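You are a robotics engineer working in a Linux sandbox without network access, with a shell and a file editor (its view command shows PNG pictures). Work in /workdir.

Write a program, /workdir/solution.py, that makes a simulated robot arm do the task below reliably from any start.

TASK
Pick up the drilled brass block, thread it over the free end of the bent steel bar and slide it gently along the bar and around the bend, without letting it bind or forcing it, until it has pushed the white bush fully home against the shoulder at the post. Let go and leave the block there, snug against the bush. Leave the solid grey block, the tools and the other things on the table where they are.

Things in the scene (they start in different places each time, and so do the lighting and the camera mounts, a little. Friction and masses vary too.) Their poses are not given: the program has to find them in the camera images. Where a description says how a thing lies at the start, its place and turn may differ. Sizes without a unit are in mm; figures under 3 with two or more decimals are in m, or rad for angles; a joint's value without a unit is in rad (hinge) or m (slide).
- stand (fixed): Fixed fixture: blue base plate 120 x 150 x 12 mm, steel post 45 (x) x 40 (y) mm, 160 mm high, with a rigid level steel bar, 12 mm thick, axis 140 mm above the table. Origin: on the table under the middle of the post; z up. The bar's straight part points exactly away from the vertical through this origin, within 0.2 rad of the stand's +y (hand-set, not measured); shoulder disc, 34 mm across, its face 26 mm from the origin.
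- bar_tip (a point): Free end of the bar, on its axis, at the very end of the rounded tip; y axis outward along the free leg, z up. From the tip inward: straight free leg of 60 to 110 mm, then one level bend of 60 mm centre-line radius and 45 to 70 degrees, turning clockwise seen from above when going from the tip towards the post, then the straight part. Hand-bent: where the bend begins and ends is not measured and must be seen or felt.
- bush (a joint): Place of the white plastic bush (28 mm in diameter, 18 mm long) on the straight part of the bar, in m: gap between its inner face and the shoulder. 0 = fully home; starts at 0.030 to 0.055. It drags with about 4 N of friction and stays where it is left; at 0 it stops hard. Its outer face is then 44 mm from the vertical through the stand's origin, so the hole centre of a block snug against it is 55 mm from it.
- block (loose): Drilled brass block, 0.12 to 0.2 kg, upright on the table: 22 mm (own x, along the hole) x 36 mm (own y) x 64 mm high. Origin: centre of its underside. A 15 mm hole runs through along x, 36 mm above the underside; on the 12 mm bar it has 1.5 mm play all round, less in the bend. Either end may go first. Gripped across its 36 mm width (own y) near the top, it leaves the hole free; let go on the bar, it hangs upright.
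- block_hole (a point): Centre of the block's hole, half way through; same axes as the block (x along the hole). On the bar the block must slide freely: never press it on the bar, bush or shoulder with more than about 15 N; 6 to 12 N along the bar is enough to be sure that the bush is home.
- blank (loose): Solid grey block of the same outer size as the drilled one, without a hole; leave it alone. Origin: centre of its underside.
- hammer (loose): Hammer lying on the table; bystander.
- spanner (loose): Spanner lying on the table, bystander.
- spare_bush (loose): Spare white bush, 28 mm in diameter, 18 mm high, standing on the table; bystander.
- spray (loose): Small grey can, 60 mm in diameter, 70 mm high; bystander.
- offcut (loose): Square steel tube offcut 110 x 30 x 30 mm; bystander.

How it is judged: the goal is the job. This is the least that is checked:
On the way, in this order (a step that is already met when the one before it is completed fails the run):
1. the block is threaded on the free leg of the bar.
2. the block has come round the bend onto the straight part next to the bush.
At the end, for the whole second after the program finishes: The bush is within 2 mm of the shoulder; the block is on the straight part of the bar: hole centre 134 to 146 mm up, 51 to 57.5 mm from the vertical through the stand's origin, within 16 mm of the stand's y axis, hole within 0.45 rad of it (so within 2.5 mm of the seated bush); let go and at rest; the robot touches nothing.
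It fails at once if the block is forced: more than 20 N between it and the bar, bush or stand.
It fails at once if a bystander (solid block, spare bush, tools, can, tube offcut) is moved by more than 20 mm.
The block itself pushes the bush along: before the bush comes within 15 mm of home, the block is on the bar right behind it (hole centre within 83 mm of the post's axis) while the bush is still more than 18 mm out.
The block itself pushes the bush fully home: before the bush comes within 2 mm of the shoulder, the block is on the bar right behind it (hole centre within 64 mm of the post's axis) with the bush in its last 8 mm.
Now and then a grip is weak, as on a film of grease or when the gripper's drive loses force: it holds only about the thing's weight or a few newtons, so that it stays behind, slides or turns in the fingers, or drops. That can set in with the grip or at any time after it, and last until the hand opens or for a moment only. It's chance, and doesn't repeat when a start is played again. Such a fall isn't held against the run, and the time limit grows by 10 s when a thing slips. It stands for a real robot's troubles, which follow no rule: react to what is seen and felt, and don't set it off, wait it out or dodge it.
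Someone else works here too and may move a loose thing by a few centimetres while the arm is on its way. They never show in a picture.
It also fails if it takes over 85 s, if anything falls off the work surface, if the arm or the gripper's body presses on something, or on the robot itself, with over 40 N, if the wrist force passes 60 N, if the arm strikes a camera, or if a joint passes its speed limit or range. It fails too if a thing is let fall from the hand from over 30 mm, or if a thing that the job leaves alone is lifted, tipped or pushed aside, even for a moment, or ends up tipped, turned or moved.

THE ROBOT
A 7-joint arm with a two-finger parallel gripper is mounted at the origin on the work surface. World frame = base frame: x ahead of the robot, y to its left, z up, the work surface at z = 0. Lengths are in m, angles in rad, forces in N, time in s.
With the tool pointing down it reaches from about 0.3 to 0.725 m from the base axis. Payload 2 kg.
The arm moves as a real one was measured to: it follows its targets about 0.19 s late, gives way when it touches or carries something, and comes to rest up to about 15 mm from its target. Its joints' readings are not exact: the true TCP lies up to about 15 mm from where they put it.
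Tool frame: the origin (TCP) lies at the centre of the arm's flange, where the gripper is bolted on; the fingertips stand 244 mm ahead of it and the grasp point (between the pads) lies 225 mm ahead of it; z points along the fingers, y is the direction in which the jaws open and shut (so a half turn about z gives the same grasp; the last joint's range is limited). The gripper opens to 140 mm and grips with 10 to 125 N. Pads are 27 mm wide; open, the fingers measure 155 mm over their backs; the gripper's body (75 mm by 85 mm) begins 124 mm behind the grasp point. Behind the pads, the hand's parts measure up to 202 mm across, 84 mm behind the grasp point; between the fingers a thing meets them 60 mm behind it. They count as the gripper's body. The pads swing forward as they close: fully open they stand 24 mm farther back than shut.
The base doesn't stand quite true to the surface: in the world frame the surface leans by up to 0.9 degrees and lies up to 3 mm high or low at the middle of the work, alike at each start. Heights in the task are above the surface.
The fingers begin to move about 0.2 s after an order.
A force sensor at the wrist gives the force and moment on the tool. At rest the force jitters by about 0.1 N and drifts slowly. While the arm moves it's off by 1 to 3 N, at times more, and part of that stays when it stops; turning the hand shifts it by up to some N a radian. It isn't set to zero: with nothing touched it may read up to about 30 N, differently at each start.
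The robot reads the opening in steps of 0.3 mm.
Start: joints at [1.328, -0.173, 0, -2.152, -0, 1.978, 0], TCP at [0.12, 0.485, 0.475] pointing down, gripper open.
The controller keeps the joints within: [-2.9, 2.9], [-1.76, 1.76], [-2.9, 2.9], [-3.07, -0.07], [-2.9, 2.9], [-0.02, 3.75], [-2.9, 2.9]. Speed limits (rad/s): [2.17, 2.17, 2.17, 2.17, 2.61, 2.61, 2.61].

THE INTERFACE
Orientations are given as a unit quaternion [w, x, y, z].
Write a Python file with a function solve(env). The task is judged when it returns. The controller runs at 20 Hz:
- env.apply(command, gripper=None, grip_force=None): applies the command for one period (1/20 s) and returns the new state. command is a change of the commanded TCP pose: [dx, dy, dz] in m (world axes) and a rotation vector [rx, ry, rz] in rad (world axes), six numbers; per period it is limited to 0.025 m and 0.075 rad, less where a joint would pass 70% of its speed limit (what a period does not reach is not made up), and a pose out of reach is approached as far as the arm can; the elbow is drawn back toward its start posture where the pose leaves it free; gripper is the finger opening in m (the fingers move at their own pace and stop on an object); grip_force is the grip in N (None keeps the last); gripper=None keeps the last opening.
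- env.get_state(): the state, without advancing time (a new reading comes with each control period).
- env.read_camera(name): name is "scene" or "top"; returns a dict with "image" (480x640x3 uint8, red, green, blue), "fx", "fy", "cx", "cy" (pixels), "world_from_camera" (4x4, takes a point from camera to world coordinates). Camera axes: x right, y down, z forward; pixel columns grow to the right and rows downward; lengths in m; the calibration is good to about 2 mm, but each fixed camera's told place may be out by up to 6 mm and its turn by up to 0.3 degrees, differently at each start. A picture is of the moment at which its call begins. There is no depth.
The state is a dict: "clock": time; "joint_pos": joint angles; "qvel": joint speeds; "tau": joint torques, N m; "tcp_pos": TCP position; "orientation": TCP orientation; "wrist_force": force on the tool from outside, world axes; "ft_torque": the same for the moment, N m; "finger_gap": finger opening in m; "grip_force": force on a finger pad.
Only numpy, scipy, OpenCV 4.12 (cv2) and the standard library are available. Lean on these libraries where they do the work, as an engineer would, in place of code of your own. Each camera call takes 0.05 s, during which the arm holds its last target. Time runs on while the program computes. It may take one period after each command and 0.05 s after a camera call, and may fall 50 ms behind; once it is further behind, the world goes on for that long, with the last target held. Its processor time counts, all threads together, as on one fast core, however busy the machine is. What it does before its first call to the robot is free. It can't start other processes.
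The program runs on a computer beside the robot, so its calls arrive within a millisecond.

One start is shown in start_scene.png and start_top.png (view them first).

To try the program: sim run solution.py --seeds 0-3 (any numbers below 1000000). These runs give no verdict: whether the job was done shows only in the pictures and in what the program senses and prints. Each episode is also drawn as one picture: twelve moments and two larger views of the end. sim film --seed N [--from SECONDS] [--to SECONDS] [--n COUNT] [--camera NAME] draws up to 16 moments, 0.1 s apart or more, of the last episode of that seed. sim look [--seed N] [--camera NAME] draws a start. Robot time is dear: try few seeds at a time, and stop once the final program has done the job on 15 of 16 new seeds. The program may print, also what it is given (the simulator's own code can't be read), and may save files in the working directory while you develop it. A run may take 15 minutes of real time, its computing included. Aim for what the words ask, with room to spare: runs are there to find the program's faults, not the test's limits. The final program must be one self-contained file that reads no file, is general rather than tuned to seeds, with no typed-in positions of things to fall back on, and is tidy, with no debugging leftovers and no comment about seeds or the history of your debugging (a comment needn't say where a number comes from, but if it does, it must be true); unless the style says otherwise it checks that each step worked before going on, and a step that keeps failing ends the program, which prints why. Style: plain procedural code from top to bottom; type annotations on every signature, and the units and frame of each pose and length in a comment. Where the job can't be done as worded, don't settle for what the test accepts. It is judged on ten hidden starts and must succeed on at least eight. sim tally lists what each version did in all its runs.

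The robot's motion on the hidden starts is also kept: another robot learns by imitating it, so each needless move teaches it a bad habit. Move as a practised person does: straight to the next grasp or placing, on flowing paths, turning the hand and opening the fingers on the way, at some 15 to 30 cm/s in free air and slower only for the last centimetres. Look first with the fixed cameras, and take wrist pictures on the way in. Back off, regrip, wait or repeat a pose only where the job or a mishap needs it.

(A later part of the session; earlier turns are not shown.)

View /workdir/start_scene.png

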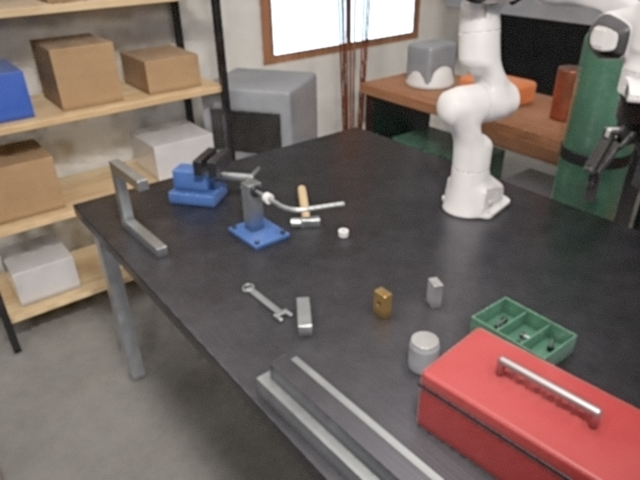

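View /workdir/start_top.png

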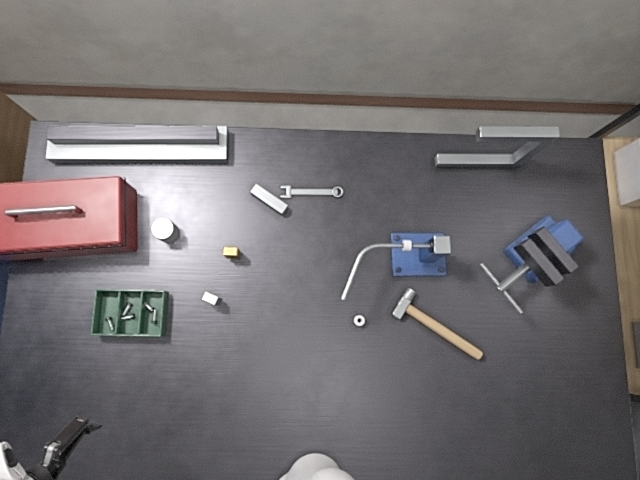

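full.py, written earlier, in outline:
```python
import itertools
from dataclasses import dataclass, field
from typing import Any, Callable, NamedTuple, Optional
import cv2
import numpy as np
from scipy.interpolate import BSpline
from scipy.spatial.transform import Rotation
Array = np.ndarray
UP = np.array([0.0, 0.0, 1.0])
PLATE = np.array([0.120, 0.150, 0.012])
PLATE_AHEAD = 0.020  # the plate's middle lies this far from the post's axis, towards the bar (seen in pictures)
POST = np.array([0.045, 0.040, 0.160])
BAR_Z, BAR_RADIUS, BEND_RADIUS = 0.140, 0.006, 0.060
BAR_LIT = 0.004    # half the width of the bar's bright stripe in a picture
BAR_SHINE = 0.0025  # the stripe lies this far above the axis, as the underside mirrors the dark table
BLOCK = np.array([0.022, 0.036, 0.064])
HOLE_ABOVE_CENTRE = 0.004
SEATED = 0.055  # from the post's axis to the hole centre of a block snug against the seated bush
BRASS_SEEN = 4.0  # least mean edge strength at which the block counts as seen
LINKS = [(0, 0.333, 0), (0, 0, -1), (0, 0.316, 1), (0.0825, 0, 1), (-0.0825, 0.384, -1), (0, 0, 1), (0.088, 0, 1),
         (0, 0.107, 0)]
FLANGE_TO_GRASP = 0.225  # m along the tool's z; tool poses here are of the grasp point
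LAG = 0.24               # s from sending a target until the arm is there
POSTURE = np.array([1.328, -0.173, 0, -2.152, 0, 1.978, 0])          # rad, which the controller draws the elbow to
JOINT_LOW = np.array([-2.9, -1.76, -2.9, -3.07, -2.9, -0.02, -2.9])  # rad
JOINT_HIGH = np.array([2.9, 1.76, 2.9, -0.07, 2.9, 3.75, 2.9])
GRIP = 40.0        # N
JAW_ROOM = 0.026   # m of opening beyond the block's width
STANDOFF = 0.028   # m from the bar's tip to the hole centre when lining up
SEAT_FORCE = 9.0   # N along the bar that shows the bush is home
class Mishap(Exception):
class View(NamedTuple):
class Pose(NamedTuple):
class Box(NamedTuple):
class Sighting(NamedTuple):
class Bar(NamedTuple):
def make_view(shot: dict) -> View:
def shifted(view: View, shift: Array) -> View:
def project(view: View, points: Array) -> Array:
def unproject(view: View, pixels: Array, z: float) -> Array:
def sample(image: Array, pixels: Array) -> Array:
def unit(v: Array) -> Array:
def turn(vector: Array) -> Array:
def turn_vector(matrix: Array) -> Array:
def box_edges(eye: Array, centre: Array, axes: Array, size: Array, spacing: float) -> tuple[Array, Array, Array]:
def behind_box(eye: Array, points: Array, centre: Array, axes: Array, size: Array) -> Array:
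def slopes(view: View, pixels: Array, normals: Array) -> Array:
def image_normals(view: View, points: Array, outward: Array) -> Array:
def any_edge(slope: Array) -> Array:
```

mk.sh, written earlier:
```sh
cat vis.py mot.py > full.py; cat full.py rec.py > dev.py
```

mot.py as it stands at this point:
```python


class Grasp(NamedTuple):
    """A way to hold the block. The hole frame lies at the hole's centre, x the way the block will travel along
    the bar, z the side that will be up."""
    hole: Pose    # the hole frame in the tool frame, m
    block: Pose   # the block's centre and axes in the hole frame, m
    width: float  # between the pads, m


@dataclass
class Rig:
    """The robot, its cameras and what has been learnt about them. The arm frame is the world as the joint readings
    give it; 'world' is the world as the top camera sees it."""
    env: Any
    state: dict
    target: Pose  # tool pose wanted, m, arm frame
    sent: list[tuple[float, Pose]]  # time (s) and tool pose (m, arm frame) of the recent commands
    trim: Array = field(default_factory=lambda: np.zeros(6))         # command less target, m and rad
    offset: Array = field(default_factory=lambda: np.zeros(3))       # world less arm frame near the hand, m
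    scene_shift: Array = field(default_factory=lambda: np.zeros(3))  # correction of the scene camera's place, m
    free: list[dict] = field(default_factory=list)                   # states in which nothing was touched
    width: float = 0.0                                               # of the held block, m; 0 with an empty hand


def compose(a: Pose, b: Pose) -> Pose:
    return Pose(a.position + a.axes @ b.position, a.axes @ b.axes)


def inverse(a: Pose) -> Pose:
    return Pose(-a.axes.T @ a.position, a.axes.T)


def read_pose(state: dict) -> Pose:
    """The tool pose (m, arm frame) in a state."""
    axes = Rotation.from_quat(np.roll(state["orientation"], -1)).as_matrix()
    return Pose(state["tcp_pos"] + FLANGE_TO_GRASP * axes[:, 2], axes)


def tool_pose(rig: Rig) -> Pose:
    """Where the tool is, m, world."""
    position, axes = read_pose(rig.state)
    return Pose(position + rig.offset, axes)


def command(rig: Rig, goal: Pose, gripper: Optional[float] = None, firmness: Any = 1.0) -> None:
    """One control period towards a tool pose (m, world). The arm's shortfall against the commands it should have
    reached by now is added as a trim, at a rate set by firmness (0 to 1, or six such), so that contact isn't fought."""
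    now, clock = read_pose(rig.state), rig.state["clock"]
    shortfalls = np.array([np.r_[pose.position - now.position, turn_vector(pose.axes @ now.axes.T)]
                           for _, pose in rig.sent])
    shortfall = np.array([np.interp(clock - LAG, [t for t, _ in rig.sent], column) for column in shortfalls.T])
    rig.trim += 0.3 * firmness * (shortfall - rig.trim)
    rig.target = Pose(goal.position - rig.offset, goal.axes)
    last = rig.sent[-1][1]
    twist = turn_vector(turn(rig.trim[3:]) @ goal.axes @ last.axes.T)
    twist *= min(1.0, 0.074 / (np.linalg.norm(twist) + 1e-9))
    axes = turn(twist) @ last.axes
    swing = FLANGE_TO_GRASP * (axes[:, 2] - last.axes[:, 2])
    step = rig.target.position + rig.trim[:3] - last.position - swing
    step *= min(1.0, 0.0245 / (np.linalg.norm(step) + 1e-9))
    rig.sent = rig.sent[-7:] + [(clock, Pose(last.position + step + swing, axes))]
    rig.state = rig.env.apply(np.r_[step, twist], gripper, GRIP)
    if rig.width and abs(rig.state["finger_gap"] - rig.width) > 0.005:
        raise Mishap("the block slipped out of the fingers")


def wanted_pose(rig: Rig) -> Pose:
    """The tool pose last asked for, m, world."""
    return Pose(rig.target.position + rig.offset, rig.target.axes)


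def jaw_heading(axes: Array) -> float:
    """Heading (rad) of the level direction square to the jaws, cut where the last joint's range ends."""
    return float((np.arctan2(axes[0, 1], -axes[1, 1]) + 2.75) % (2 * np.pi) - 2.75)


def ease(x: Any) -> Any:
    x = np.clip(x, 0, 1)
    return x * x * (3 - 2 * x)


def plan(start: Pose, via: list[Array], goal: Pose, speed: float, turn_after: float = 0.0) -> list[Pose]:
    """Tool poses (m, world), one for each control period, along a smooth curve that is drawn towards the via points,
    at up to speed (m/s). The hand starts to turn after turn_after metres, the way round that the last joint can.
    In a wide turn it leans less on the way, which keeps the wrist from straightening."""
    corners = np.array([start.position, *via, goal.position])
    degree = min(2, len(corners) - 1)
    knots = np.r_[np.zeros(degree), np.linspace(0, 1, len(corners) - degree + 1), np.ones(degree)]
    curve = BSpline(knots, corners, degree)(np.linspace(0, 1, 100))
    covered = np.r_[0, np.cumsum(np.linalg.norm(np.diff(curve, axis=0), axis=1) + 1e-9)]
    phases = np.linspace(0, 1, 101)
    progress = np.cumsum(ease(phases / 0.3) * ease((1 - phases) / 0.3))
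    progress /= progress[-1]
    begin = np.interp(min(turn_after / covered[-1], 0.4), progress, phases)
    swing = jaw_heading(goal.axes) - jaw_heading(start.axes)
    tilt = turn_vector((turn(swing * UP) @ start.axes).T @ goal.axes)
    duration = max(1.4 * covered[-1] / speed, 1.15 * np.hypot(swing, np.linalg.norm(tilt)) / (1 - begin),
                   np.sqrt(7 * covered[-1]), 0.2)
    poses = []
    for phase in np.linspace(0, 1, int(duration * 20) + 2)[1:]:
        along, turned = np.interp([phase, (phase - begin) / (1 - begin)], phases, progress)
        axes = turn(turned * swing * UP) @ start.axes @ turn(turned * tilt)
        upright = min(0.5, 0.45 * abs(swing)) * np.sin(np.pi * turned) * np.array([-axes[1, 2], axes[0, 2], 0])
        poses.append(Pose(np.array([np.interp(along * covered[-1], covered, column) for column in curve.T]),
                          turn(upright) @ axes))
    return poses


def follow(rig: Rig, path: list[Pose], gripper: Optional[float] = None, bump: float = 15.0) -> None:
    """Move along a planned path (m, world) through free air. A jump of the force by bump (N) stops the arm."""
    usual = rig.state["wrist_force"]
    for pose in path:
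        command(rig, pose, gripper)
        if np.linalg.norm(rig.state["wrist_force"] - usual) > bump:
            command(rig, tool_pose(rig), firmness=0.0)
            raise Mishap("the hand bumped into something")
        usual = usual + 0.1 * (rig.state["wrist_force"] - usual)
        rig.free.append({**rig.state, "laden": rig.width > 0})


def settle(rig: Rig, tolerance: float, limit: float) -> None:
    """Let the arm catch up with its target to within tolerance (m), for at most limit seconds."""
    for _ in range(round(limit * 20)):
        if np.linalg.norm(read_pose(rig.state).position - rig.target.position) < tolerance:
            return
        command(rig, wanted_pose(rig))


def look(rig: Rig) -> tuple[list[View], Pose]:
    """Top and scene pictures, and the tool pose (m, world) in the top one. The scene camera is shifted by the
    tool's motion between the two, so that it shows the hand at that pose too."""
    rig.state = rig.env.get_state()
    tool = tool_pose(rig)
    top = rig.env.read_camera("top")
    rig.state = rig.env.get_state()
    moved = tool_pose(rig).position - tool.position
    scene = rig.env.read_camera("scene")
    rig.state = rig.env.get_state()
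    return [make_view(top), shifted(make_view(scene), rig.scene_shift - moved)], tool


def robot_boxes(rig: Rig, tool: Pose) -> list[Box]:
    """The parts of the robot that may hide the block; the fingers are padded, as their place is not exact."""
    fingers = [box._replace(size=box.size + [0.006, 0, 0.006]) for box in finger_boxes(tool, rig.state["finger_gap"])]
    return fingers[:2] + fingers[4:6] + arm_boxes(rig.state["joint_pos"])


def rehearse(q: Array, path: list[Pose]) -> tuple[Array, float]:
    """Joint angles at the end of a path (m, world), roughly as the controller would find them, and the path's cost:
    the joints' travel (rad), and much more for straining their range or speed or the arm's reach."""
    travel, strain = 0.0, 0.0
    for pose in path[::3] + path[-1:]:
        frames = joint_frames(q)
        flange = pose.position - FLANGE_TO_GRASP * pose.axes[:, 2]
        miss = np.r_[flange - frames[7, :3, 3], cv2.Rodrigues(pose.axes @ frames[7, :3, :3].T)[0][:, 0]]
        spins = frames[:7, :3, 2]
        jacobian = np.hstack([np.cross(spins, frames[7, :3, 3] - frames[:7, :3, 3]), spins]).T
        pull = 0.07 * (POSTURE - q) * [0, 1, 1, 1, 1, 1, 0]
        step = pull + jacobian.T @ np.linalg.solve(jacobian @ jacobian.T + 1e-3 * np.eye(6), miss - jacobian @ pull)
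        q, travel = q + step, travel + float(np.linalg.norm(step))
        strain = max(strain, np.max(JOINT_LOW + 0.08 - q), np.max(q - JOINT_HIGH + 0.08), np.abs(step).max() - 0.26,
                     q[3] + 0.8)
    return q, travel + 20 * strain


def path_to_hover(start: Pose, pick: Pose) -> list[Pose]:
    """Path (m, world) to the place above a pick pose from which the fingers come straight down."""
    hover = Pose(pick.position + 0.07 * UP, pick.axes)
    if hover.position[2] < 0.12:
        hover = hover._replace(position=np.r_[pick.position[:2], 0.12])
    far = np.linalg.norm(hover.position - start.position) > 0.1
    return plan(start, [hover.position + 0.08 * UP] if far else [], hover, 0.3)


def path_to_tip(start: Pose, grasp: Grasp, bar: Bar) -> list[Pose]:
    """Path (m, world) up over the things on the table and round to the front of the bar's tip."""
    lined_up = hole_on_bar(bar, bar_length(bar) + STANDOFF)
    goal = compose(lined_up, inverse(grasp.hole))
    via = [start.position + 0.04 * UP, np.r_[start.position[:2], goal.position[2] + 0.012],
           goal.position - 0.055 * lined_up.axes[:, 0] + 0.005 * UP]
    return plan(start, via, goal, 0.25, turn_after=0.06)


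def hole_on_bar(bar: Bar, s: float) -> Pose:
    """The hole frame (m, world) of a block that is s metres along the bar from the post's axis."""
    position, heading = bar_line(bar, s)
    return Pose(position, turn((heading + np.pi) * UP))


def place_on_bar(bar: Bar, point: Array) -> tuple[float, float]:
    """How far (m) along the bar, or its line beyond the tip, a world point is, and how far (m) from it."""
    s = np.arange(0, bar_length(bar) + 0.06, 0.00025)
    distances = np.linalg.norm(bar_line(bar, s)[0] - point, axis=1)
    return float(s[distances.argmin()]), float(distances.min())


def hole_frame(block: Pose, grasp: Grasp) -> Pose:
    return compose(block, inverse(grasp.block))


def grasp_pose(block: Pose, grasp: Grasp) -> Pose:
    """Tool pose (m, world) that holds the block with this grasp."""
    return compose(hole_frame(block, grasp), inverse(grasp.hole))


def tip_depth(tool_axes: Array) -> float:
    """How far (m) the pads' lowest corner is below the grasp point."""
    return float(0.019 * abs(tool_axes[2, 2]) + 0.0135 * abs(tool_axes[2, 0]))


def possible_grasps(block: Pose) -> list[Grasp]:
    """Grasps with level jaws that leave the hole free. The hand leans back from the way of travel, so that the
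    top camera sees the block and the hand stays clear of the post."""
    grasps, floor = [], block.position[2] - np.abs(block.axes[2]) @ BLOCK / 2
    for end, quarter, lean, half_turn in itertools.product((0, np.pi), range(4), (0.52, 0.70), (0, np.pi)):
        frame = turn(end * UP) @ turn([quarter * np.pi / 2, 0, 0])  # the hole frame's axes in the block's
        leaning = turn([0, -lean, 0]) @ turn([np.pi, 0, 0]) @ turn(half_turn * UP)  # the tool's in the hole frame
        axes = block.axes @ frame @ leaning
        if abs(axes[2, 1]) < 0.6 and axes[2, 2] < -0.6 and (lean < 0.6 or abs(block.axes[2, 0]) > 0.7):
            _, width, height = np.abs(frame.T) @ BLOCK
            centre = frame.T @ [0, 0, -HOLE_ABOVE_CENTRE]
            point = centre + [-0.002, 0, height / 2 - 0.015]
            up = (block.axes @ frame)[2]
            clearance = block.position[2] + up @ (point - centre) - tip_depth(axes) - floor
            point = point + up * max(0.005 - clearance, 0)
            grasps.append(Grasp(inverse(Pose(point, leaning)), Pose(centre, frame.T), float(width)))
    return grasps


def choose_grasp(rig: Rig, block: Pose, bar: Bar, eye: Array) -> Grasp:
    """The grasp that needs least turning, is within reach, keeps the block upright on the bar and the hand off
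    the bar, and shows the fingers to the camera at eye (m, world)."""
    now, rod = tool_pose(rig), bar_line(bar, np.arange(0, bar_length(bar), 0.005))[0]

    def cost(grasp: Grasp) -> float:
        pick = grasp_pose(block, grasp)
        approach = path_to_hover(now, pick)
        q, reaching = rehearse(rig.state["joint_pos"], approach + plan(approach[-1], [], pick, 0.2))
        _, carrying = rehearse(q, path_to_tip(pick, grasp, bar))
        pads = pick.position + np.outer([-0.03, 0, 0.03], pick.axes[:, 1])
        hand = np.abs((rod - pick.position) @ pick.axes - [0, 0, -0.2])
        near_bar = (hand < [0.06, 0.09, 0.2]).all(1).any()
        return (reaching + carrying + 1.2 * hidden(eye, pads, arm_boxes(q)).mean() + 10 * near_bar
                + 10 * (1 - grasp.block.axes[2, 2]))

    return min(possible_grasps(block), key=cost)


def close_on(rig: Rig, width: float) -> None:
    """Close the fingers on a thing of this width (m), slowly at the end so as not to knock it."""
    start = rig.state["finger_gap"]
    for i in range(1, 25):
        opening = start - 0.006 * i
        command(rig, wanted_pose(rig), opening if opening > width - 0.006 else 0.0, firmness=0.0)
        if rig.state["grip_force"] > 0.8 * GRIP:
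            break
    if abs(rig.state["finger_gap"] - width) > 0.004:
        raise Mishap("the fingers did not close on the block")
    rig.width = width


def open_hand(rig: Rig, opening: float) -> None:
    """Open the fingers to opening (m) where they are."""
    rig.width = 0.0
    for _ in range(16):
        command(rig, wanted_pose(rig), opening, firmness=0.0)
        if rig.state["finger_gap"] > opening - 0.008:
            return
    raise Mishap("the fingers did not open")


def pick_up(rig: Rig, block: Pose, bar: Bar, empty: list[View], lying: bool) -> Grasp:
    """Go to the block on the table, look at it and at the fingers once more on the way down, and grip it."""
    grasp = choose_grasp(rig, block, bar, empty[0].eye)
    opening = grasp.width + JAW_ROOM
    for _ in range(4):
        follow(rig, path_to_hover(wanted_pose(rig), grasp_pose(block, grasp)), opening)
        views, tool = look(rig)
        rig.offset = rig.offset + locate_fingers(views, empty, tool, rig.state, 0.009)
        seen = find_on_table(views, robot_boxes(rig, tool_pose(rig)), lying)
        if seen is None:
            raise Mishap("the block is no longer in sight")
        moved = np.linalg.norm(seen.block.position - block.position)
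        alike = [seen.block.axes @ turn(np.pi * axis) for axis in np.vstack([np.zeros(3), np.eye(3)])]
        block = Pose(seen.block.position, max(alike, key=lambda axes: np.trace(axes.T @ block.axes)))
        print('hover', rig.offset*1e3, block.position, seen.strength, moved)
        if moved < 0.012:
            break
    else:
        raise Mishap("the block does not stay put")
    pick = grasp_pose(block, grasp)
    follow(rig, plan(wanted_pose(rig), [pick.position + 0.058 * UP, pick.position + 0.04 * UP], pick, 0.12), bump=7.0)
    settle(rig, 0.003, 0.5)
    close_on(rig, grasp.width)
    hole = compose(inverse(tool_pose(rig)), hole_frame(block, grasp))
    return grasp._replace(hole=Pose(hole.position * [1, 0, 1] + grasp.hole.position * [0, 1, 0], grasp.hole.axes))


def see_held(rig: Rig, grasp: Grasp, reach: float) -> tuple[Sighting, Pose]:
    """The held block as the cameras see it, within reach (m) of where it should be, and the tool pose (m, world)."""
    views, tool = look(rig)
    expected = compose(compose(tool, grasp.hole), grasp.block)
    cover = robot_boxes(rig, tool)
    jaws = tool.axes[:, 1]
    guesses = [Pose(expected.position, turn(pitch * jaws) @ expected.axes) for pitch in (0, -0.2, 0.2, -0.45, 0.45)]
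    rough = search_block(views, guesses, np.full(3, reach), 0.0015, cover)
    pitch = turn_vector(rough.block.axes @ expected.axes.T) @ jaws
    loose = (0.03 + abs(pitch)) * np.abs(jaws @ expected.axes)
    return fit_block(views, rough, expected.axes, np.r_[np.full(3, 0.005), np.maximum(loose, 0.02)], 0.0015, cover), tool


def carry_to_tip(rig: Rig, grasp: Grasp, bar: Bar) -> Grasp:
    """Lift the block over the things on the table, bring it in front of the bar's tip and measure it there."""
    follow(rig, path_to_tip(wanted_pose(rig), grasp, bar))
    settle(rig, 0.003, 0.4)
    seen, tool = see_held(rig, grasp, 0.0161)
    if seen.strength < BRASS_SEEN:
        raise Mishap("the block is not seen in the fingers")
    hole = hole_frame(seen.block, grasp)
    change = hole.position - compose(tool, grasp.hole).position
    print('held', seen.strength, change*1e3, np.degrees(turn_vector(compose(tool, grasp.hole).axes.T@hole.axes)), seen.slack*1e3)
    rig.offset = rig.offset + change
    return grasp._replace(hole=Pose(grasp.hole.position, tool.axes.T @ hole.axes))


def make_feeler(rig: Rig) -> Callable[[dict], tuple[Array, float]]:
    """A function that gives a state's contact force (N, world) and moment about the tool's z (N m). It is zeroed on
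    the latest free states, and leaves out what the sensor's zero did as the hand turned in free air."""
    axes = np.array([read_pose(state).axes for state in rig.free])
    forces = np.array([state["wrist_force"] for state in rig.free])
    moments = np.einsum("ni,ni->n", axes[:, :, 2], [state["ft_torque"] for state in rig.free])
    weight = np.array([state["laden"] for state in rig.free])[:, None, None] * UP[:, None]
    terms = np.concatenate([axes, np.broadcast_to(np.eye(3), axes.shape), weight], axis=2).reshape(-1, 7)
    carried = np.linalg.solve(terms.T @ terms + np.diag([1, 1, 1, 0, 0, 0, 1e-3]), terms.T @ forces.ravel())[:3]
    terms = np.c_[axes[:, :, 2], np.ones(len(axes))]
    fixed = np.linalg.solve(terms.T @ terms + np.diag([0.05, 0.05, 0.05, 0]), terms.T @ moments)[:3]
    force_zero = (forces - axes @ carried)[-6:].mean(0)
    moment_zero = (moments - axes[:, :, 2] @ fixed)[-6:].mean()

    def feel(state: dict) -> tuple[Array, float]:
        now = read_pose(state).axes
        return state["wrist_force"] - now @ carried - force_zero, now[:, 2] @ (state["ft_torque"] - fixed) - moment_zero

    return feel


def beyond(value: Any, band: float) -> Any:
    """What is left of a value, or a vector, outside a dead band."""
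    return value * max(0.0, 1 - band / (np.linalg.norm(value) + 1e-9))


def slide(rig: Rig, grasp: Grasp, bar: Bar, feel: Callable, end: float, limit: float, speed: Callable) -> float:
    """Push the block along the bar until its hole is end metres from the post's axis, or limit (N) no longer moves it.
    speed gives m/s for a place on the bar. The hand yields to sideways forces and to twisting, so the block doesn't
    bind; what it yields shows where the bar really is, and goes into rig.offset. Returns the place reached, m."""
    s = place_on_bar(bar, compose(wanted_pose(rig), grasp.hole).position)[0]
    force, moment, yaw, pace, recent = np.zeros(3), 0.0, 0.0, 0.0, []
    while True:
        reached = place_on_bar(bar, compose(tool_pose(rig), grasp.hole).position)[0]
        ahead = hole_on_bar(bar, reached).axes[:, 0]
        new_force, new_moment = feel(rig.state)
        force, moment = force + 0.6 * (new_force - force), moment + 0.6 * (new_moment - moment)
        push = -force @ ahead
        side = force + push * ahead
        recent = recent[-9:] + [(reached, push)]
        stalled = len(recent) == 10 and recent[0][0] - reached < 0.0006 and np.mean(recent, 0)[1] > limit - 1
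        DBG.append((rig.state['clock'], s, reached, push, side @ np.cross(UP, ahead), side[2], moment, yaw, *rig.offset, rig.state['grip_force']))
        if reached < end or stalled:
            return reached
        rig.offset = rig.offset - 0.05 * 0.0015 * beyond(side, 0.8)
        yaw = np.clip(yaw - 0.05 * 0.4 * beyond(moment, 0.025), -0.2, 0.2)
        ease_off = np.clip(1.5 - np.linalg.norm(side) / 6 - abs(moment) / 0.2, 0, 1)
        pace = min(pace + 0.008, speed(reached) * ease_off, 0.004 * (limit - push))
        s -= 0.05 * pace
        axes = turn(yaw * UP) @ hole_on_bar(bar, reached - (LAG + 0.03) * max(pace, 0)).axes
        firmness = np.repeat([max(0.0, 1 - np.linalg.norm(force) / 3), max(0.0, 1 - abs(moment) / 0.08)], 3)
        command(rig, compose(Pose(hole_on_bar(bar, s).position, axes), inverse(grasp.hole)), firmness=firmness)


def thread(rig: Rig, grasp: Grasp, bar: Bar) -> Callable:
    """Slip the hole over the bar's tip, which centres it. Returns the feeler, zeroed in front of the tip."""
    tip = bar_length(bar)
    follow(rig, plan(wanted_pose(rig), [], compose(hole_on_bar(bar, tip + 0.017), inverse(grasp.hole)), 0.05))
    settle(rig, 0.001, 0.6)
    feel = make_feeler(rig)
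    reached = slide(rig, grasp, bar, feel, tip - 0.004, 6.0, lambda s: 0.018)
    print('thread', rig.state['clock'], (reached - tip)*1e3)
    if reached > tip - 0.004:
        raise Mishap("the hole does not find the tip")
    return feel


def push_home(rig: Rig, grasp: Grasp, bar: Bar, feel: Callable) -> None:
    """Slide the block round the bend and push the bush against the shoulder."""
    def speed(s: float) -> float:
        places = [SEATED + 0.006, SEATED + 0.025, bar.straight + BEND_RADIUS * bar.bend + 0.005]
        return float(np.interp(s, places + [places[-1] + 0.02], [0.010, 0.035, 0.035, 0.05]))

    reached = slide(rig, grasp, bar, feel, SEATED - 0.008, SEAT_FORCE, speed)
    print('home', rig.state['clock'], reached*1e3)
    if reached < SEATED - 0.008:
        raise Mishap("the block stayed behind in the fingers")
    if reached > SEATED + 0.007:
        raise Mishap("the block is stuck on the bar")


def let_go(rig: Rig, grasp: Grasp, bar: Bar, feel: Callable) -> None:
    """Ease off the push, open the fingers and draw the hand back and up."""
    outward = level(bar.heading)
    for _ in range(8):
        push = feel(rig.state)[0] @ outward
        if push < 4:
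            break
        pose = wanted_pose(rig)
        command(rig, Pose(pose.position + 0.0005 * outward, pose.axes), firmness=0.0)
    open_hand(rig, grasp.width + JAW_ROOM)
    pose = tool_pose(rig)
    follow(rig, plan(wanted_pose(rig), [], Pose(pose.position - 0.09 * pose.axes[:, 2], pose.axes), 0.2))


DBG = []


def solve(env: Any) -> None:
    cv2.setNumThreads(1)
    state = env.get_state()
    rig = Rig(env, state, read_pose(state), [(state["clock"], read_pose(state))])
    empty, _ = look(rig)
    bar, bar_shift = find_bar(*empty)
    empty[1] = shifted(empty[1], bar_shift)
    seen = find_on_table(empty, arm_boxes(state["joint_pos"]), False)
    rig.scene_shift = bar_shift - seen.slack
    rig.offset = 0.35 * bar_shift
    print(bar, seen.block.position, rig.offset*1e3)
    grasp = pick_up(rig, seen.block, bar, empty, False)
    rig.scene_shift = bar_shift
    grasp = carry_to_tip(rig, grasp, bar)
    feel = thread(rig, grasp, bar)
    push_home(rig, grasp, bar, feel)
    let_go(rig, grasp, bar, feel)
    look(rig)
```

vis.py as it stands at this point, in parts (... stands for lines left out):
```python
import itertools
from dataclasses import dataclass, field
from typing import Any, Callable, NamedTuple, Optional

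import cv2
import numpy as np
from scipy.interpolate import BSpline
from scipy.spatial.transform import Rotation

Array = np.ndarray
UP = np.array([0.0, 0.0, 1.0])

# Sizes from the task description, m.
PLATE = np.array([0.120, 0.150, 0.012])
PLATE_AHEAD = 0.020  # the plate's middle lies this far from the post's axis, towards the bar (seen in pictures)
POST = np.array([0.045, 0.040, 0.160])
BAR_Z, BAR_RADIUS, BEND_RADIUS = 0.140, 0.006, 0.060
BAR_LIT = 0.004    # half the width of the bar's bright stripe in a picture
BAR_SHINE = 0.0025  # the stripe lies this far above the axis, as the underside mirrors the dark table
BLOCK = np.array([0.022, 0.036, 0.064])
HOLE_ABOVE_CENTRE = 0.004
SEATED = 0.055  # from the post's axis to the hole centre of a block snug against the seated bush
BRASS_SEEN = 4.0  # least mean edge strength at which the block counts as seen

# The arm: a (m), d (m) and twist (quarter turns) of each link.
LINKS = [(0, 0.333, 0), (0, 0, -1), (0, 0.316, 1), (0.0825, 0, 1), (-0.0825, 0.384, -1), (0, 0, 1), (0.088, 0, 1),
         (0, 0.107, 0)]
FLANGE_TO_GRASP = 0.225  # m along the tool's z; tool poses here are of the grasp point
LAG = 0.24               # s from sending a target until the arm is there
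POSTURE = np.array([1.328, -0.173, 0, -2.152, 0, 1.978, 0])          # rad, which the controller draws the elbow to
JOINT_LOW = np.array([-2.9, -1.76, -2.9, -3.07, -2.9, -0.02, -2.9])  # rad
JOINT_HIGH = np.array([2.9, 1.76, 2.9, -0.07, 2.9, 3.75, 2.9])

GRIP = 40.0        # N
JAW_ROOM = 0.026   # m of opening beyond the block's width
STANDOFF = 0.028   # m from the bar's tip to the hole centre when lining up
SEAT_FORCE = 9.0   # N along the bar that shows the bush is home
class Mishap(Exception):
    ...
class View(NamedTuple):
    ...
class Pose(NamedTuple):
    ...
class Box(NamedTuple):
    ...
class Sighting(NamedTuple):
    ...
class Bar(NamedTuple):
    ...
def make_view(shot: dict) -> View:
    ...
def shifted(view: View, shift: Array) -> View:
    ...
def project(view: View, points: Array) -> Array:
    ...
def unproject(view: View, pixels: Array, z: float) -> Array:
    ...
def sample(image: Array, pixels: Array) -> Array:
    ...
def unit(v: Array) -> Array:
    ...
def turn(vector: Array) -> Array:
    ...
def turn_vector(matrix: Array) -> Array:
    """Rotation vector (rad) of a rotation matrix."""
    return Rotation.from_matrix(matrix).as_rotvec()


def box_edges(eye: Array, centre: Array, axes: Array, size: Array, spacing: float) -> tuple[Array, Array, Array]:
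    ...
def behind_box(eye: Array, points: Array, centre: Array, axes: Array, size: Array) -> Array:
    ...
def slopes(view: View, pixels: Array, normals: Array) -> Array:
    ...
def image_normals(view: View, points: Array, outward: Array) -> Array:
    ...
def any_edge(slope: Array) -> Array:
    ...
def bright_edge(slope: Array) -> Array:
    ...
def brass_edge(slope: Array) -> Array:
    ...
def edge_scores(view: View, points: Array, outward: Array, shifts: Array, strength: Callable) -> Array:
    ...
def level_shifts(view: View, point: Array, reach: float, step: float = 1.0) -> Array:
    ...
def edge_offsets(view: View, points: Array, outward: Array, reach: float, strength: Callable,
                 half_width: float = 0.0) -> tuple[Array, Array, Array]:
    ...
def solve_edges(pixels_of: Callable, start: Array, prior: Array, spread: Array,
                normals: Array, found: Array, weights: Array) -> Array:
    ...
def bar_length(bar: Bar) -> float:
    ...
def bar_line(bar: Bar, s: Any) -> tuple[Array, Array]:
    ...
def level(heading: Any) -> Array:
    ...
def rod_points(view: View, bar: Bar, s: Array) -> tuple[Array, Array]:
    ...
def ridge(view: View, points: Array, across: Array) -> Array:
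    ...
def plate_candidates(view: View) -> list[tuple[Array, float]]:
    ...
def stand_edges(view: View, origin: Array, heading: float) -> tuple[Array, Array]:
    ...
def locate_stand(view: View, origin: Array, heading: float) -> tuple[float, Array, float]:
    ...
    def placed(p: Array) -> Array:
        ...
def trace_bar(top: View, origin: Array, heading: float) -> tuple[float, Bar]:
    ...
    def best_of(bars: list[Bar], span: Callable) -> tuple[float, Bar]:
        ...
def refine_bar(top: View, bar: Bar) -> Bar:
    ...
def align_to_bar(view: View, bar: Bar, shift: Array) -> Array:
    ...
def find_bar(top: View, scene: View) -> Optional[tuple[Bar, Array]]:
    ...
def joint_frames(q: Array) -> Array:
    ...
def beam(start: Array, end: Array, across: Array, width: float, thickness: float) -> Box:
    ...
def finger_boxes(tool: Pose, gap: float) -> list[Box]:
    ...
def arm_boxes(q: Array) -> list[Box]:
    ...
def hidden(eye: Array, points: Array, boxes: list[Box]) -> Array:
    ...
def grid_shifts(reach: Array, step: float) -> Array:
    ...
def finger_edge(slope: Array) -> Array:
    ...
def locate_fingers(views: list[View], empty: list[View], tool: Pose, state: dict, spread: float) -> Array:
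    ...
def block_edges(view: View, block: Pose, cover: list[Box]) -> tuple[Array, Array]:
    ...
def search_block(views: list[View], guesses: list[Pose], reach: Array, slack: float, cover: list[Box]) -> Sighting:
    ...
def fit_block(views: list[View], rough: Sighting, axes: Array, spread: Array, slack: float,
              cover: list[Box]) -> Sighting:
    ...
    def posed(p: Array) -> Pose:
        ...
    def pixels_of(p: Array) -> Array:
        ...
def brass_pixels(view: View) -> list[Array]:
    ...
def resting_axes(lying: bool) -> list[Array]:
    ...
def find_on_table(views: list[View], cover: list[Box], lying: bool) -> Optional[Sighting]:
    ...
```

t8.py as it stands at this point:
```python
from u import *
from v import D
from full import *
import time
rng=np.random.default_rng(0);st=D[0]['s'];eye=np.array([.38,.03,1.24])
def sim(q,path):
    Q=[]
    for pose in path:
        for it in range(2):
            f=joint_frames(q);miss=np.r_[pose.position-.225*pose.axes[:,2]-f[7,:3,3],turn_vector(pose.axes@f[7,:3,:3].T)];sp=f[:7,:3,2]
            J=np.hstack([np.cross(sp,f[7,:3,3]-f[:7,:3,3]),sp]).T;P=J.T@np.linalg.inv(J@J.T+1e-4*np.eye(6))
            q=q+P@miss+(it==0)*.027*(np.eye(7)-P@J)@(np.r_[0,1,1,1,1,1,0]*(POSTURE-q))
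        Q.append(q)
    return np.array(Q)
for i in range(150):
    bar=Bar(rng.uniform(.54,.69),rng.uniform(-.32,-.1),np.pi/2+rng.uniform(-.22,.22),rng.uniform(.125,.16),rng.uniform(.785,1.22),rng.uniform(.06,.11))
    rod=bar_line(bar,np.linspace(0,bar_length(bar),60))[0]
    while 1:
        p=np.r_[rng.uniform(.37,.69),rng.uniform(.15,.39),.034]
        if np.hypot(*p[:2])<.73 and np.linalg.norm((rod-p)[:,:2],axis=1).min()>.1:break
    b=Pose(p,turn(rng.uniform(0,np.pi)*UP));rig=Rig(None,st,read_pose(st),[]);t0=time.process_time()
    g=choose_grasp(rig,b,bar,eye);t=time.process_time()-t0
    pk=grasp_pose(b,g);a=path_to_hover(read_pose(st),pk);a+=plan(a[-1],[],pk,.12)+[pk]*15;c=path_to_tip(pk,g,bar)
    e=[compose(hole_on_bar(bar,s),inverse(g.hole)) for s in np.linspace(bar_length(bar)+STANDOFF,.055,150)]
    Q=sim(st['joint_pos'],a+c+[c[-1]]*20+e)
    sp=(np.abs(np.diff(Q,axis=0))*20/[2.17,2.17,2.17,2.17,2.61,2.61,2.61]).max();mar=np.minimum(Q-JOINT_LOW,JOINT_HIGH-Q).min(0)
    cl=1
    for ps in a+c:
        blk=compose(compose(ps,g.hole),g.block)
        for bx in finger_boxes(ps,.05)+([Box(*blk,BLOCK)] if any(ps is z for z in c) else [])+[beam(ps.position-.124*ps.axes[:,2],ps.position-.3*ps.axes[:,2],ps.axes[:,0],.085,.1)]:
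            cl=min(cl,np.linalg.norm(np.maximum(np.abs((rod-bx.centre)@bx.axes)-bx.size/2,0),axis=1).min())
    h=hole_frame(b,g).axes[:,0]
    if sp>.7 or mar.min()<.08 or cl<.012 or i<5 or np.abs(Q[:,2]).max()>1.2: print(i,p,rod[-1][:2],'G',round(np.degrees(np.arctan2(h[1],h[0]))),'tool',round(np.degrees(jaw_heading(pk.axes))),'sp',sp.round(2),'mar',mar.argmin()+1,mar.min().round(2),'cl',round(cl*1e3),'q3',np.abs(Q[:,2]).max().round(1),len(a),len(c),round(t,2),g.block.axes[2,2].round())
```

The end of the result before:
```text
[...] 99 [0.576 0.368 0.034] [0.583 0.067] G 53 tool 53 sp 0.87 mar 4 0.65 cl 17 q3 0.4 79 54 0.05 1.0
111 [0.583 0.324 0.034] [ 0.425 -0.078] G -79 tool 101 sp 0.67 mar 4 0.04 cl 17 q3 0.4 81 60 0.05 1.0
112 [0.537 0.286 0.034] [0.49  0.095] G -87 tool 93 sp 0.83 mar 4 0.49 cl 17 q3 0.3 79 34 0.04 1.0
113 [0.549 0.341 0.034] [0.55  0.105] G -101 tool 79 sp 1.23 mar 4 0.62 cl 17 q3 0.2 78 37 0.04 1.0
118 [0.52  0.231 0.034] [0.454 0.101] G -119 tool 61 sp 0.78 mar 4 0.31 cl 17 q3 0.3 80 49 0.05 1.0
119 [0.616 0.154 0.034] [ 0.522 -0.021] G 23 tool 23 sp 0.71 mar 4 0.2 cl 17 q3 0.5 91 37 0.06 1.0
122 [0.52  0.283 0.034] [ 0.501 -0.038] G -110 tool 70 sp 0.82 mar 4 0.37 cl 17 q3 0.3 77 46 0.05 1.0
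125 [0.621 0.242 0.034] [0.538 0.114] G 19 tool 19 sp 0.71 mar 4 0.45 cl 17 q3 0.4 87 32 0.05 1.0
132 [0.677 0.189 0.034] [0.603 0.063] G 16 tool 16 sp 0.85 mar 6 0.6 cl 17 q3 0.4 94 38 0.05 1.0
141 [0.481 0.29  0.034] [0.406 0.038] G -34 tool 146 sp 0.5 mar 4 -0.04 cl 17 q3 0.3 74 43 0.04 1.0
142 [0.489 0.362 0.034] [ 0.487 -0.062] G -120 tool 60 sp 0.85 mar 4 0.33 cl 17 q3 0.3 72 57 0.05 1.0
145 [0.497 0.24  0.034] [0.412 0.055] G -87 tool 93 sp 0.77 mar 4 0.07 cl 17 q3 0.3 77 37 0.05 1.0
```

```bash
cd /workdir; python3 - <<'E'
s=open('mot.py').read()
i=s.index("def rehearse");j=s.index("def path_to_hover")
s=s[:i]+s[j:]
s=s.replace("def follow(",'''def rehearse(q: Array, path: list[Pose]) -> tuple[Array, Array, float]:
    """Run through a path (m, world) roughly as the controller would. Returns the last joint angles, the periods each
    pose should get for no joint to hurry, and how far (rad) the joints' ranges or the arm's reach are strained."""
    periods, strain = [], 0.0
    for pose in path[1::2] + path[-1:]:
        frames = joint_frames(q)
        flange = pose.position - FLANGE_TO_GRASP * pose.axes[:, 2]
        miss = np.r_[flange - frames[7, :3, 3], turn_vector(pose.axes @ frames[7, :3, :3].T)]
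        spins = frames[:7, :3, 2]
        jacobian = np.hstack([np.cross(spins, frames[7, :3, 3] - frames[:7, :3, 3]), spins]).T
        pull = 0.05 * (POSTURE - q) * [0, 1, 1, 1, 1, 1, 0]
        step = pull + jacobian.T @ np.linalg.solve(jacobian @ jacobian.T + 3e-4 * np.eye(6), miss - jacobian @ pull)
        q = q + step
        periods += 2 * [max(1.0, np.abs(step).max() / (2 * JOINT_STEP))]
        strain = max(strain, np.max(JOINT_LOW + 0.08 - q), np.max(q - JOINT_HIGH + 0.08), q[3] + 0.8)
    return q, gaussian_filter1d(maximum_filter1d(periods[:len(path)], 7), 2.0), strain


def follow(''')
s=s.replace('''    usual = rig.state["wrist_force"]
    for pose in path:
        command(rig, pose, gripper)
''','''    usual, times = rig.state["wrist_force"], np.cumsum(rehearse(rig.state["joint_pos"], path)[1])
    for index in np.interp(np.linspace(times[0], times[-1], round(times[-1])), times, np.arange(len(path))):
        a, b, share = path[int(index)], path[min(int(index) + 1, len(path) - 1)], index % 1
        command(rig, Pose(a.position + share * (b.position - a.position),
                          turn(share * turn_vector(b.axes @ a.axes.T)) @ a.axes), gripper)
''')
s=s.replace('''        q, reaching = rehearse(rig.state["joint_pos"], approach + plan(approach[-1], [], pick, 0.2))
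        _, carrying = rehearse(q, path_to_tip(pick, grasp, bar))
''','''        q, reaching, strain = rehearse(rig.state["joint_pos"], approach + plan(approach[-1], [], pick, 0.2))
        _, carrying, more_strain = rehearse(q, path_to_tip(pick, grasp, bar))
''').replace("reaching + carrying + 1.2 *","(reaching.sum() + carrying.sum()) / 20 + 40 * (strain + more_strain)\n                + 1.0 *")
s=s.replace("def possible_grasps(block: Pose)","def possible_grasps(block: Pose, lean: float)")
s=s.replace("for end, quarter, lean, half_turn in itertools.product((0, np.pi), range(4), (0.52, 0.70), (0, np.pi)):","for end, quarter, half_turn in itertools.product((0, np.pi), range(4), (0, np.pi)):")
s=s.replace(" and (lean < 0.6 or abs(block.axes[2, 0]) > 0.7)","").replace("axes[2, 2] < -0.6","axes[2, 2] < -0.55")
s=s.replace("    return min(possible_grasps(block), key=cost)",'''    tip = hole_on_bar(bar, bar_length(bar))
    lean = np.clip(0.38 - unit(eye - tip.position) @ tip.axes[:, 0], 0.40, 0.52)
    hole_is_upright = abs(block.axes[2, 0]) > 0.7
    return min(possible_grasps(block, 0.68 if hole_is_upright else lean), key=cost)''')
open('mot.py','w').write(s)
s=open('vis.py').read()
s=s.replace("    return Rotation.from_matrix(matrix).as_rotvec()","    return cv2.Rodrigues(np.ascontiguousarray(matrix))[0][:, 0]")
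s=s.replace("from scipy.spatial","from scipy.ndimage import gaussian_filter1d, maximum_filter1d\nfrom scipy.spatial")
s=s.replace("JOINT_LOW =","JOINT_STEP = 0.07  # rad a period, well inside the joints' speed limits\nJOINT_LOW =")
open('vis.py','w').write(s)
s=open('t8.py').read()
s=s.replace("if sp>.7 or mar.min()<.08","if len(c)>62 or mar.min()<.08").replace("len(a),len(c)","len(a),len(c),round(rehearse(Q[len(a)],c)[1].sum())")
open('t8.py','w').write(s)
E
sh mk.sh; python3 t8.py; python3 -c "
from full import *
print(turn_vector(turn([1e-4,0,0])),turn_vector(turn([2e-5,0,0])))"; sim run dev.py --seeds 0-1
```

```text
0 [0.564 0.325 0.034] [ 0.552 -0.015] G -82 tool 98 sp 0.68 mar 4 0.47 cl 17 q3 0.3 79 48 49 0.06 1.0
1 [0.426 0.357 0.034] [0.653 0.137] G -83 tool 97 sp 0.3 mar 4 0.92 cl 17 q3 0.3 67 43 43 0.05 1.0
2 [0.567 0.242 0.034] [0.521 0.017] G -1 tool -1 sp 0.49 mar 4 0.42 cl 17 q3 0.3 83 37 37 0.05 1.0
3 [0.601 0.276 0.034] [0.592 0.062] G 56 tool 56 sp 0.96 mar 4 0.57 cl 17 q3 0.5 84 49 67 0.06 1.0
4 [0.56  0.231 0.034] [0.477 0.082] G -110 tool 70 sp 0.72 mar 4 0.26 cl 17 q3 0.3 83 51 52 0.06 1.0
24 [0.648 0.302 0.034] [0.573 0.05 ] G 89 tool 89 sp 0.83 mar 4 0.49 cl 17 q3 0.5 87 67 78 0.06 1.0
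67 [0.61  0.31  0.034] [0.543 0.06 ] G 77 tool 77 sp 0.75 mar 4 0.5 cl 17 q3 0.5 84 66 76 0.06 1.0
78 [0.41  0.298 0.034] [0.547 0.057] G -131 tool 49 sp 0.51 mar 4 0.37 cl 17 q3 0.3 68 64 64 0.06 1.0
80 [0.428 0.338 0.034] [ 0.491 -0.   ] G -131 tool 49 sp 0.56 mar 4 0.16 cl 17 q3 0.4 68 65 65 0.06 1.0
111 [0.583 0.324 0.034] [ 0.425 -0.078] G -79 tool 101 sp 0.64 mar 4 0.07 cl 17 q3 0.4 81 60 60 0.06 1.0
128 [0.662 0.187 0.034] [0.461 0.074] G 47 tool 47 sp 0.79 mar 4 0.15 cl 9 q3 0.5 93 42 48 0.07 1.0
141 [0.481 0.29  0.034] [0.406 0.038] G -34 tool 146 sp 0.49 mar 4 0.05 cl 17 q3 0.3 74 43 43 0.05 1.0
[9.99999997e-05 0.00000000e+00 0.00000000e+00] [2.00000008e-05 0.00000000e+00 0.00000000e+00]
seed 0: ran (34.01 s, 0.36 s of it while the program computed)
  peaks (forces smoothed over 0.04 s; joint_speed as a share of its limit): {'wrist_N': 8.97, 'joint_speed': 0.49}
  printed:
    key 728175
    Bar(x=np.float64(0.6412779299315333), y=np.float64(-0.2483784911003712), heading=np.float64(1.6398219585453069), straight=np.float64(0.15501052016859293), bend=np.float64(1.0991511974307888), leg=np.float64(0.09200000000000007)) [0.633 0.228 0.034] [5.604 1.939 0.   ]
    hover [-0.118  6.118 -2.452] [0.631 0.225 0.034] 4.28490490383572 0.003291690577839477
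    held 4.204973493303572 [ 3.673 -5.979 -1.481] [ 0.002  0.279 -0.081] [-0.119  0.098 -0.   ]
    thread 10.1083 -4.209592014440322
    home 31.0583 52.75
    weak at None  0 gaps [(np.float64(3.2), np.float64(0.24)), (np.float64(8.2), np.float64(0.15))]
seed 1: ran (16.07 s, 0.62 s of it while the program computed)
  peaks (forces smoothed over 0.04 s; joint_speed as a share of its limit): {'wrist_N': 5.53, 'joint_speed': 0.53}
  printed:
    key 207390
    Bar(x=np.float64(0.657629891776063), y=np.float64(-0.22770924652479954), heading=np.float64(1.5388178733983582), straight=np.float64(0.14147747650704826), bend=np.float64(0.971839135823969), leg=np.float64(0.10000000000000007)) [0.437 0.223 0.036] [-4.401 -0.562  0.   ]
    hover [-8.328  4.301 -3.865] [ 0.402 -0.298  0.038] 5.099438662978838 0.5227546100080952
    hover [-11.379  10.582  -5.317] [0.437 0.223 0.04 ] 5.0812225341796875 0.5220913933612755
    hover [-9.624  4.929 -5.728] [0.436 0.223 0.039] 4.534842071533204 0.0010963347963177687
    held 4.062484540437397 [-4.948  6.474  5.885] [ 0.004  8.343 -0.089] [-0.23  0.19 -0.  ]
    thread 14.7667 12.462175343513572
    Traceback (most recent call last):
      File "/workdir/dev.py", line 1014, in solve
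        try: _solve(e)
             ~~~~~~^^^
      File "/workdir/dev.py", line 992, in solve
        feel = thread(rig, grasp, bar)
      File "/workdir/dev.py", line 943, in thread
        raise Mishap("the hole does not find the tip")
    program.Mishap: the hole does not find the tip
    
    weak at [10.317 14.067] 24.398597026302014 74 gaps [(np.float64(2.5), np.float64(0.31)), (np.float64(5.3), np.float64(0.23)), (np.float64(8.0), np.float64(0.23)), (np.float64(12.3), np.float64(0.15))]
seed 0 drawn, picture: /workdir/pics/film_26_0.png
seed 1 drawn, picture: /workdir/pics/film_26_1.png
2 run
```

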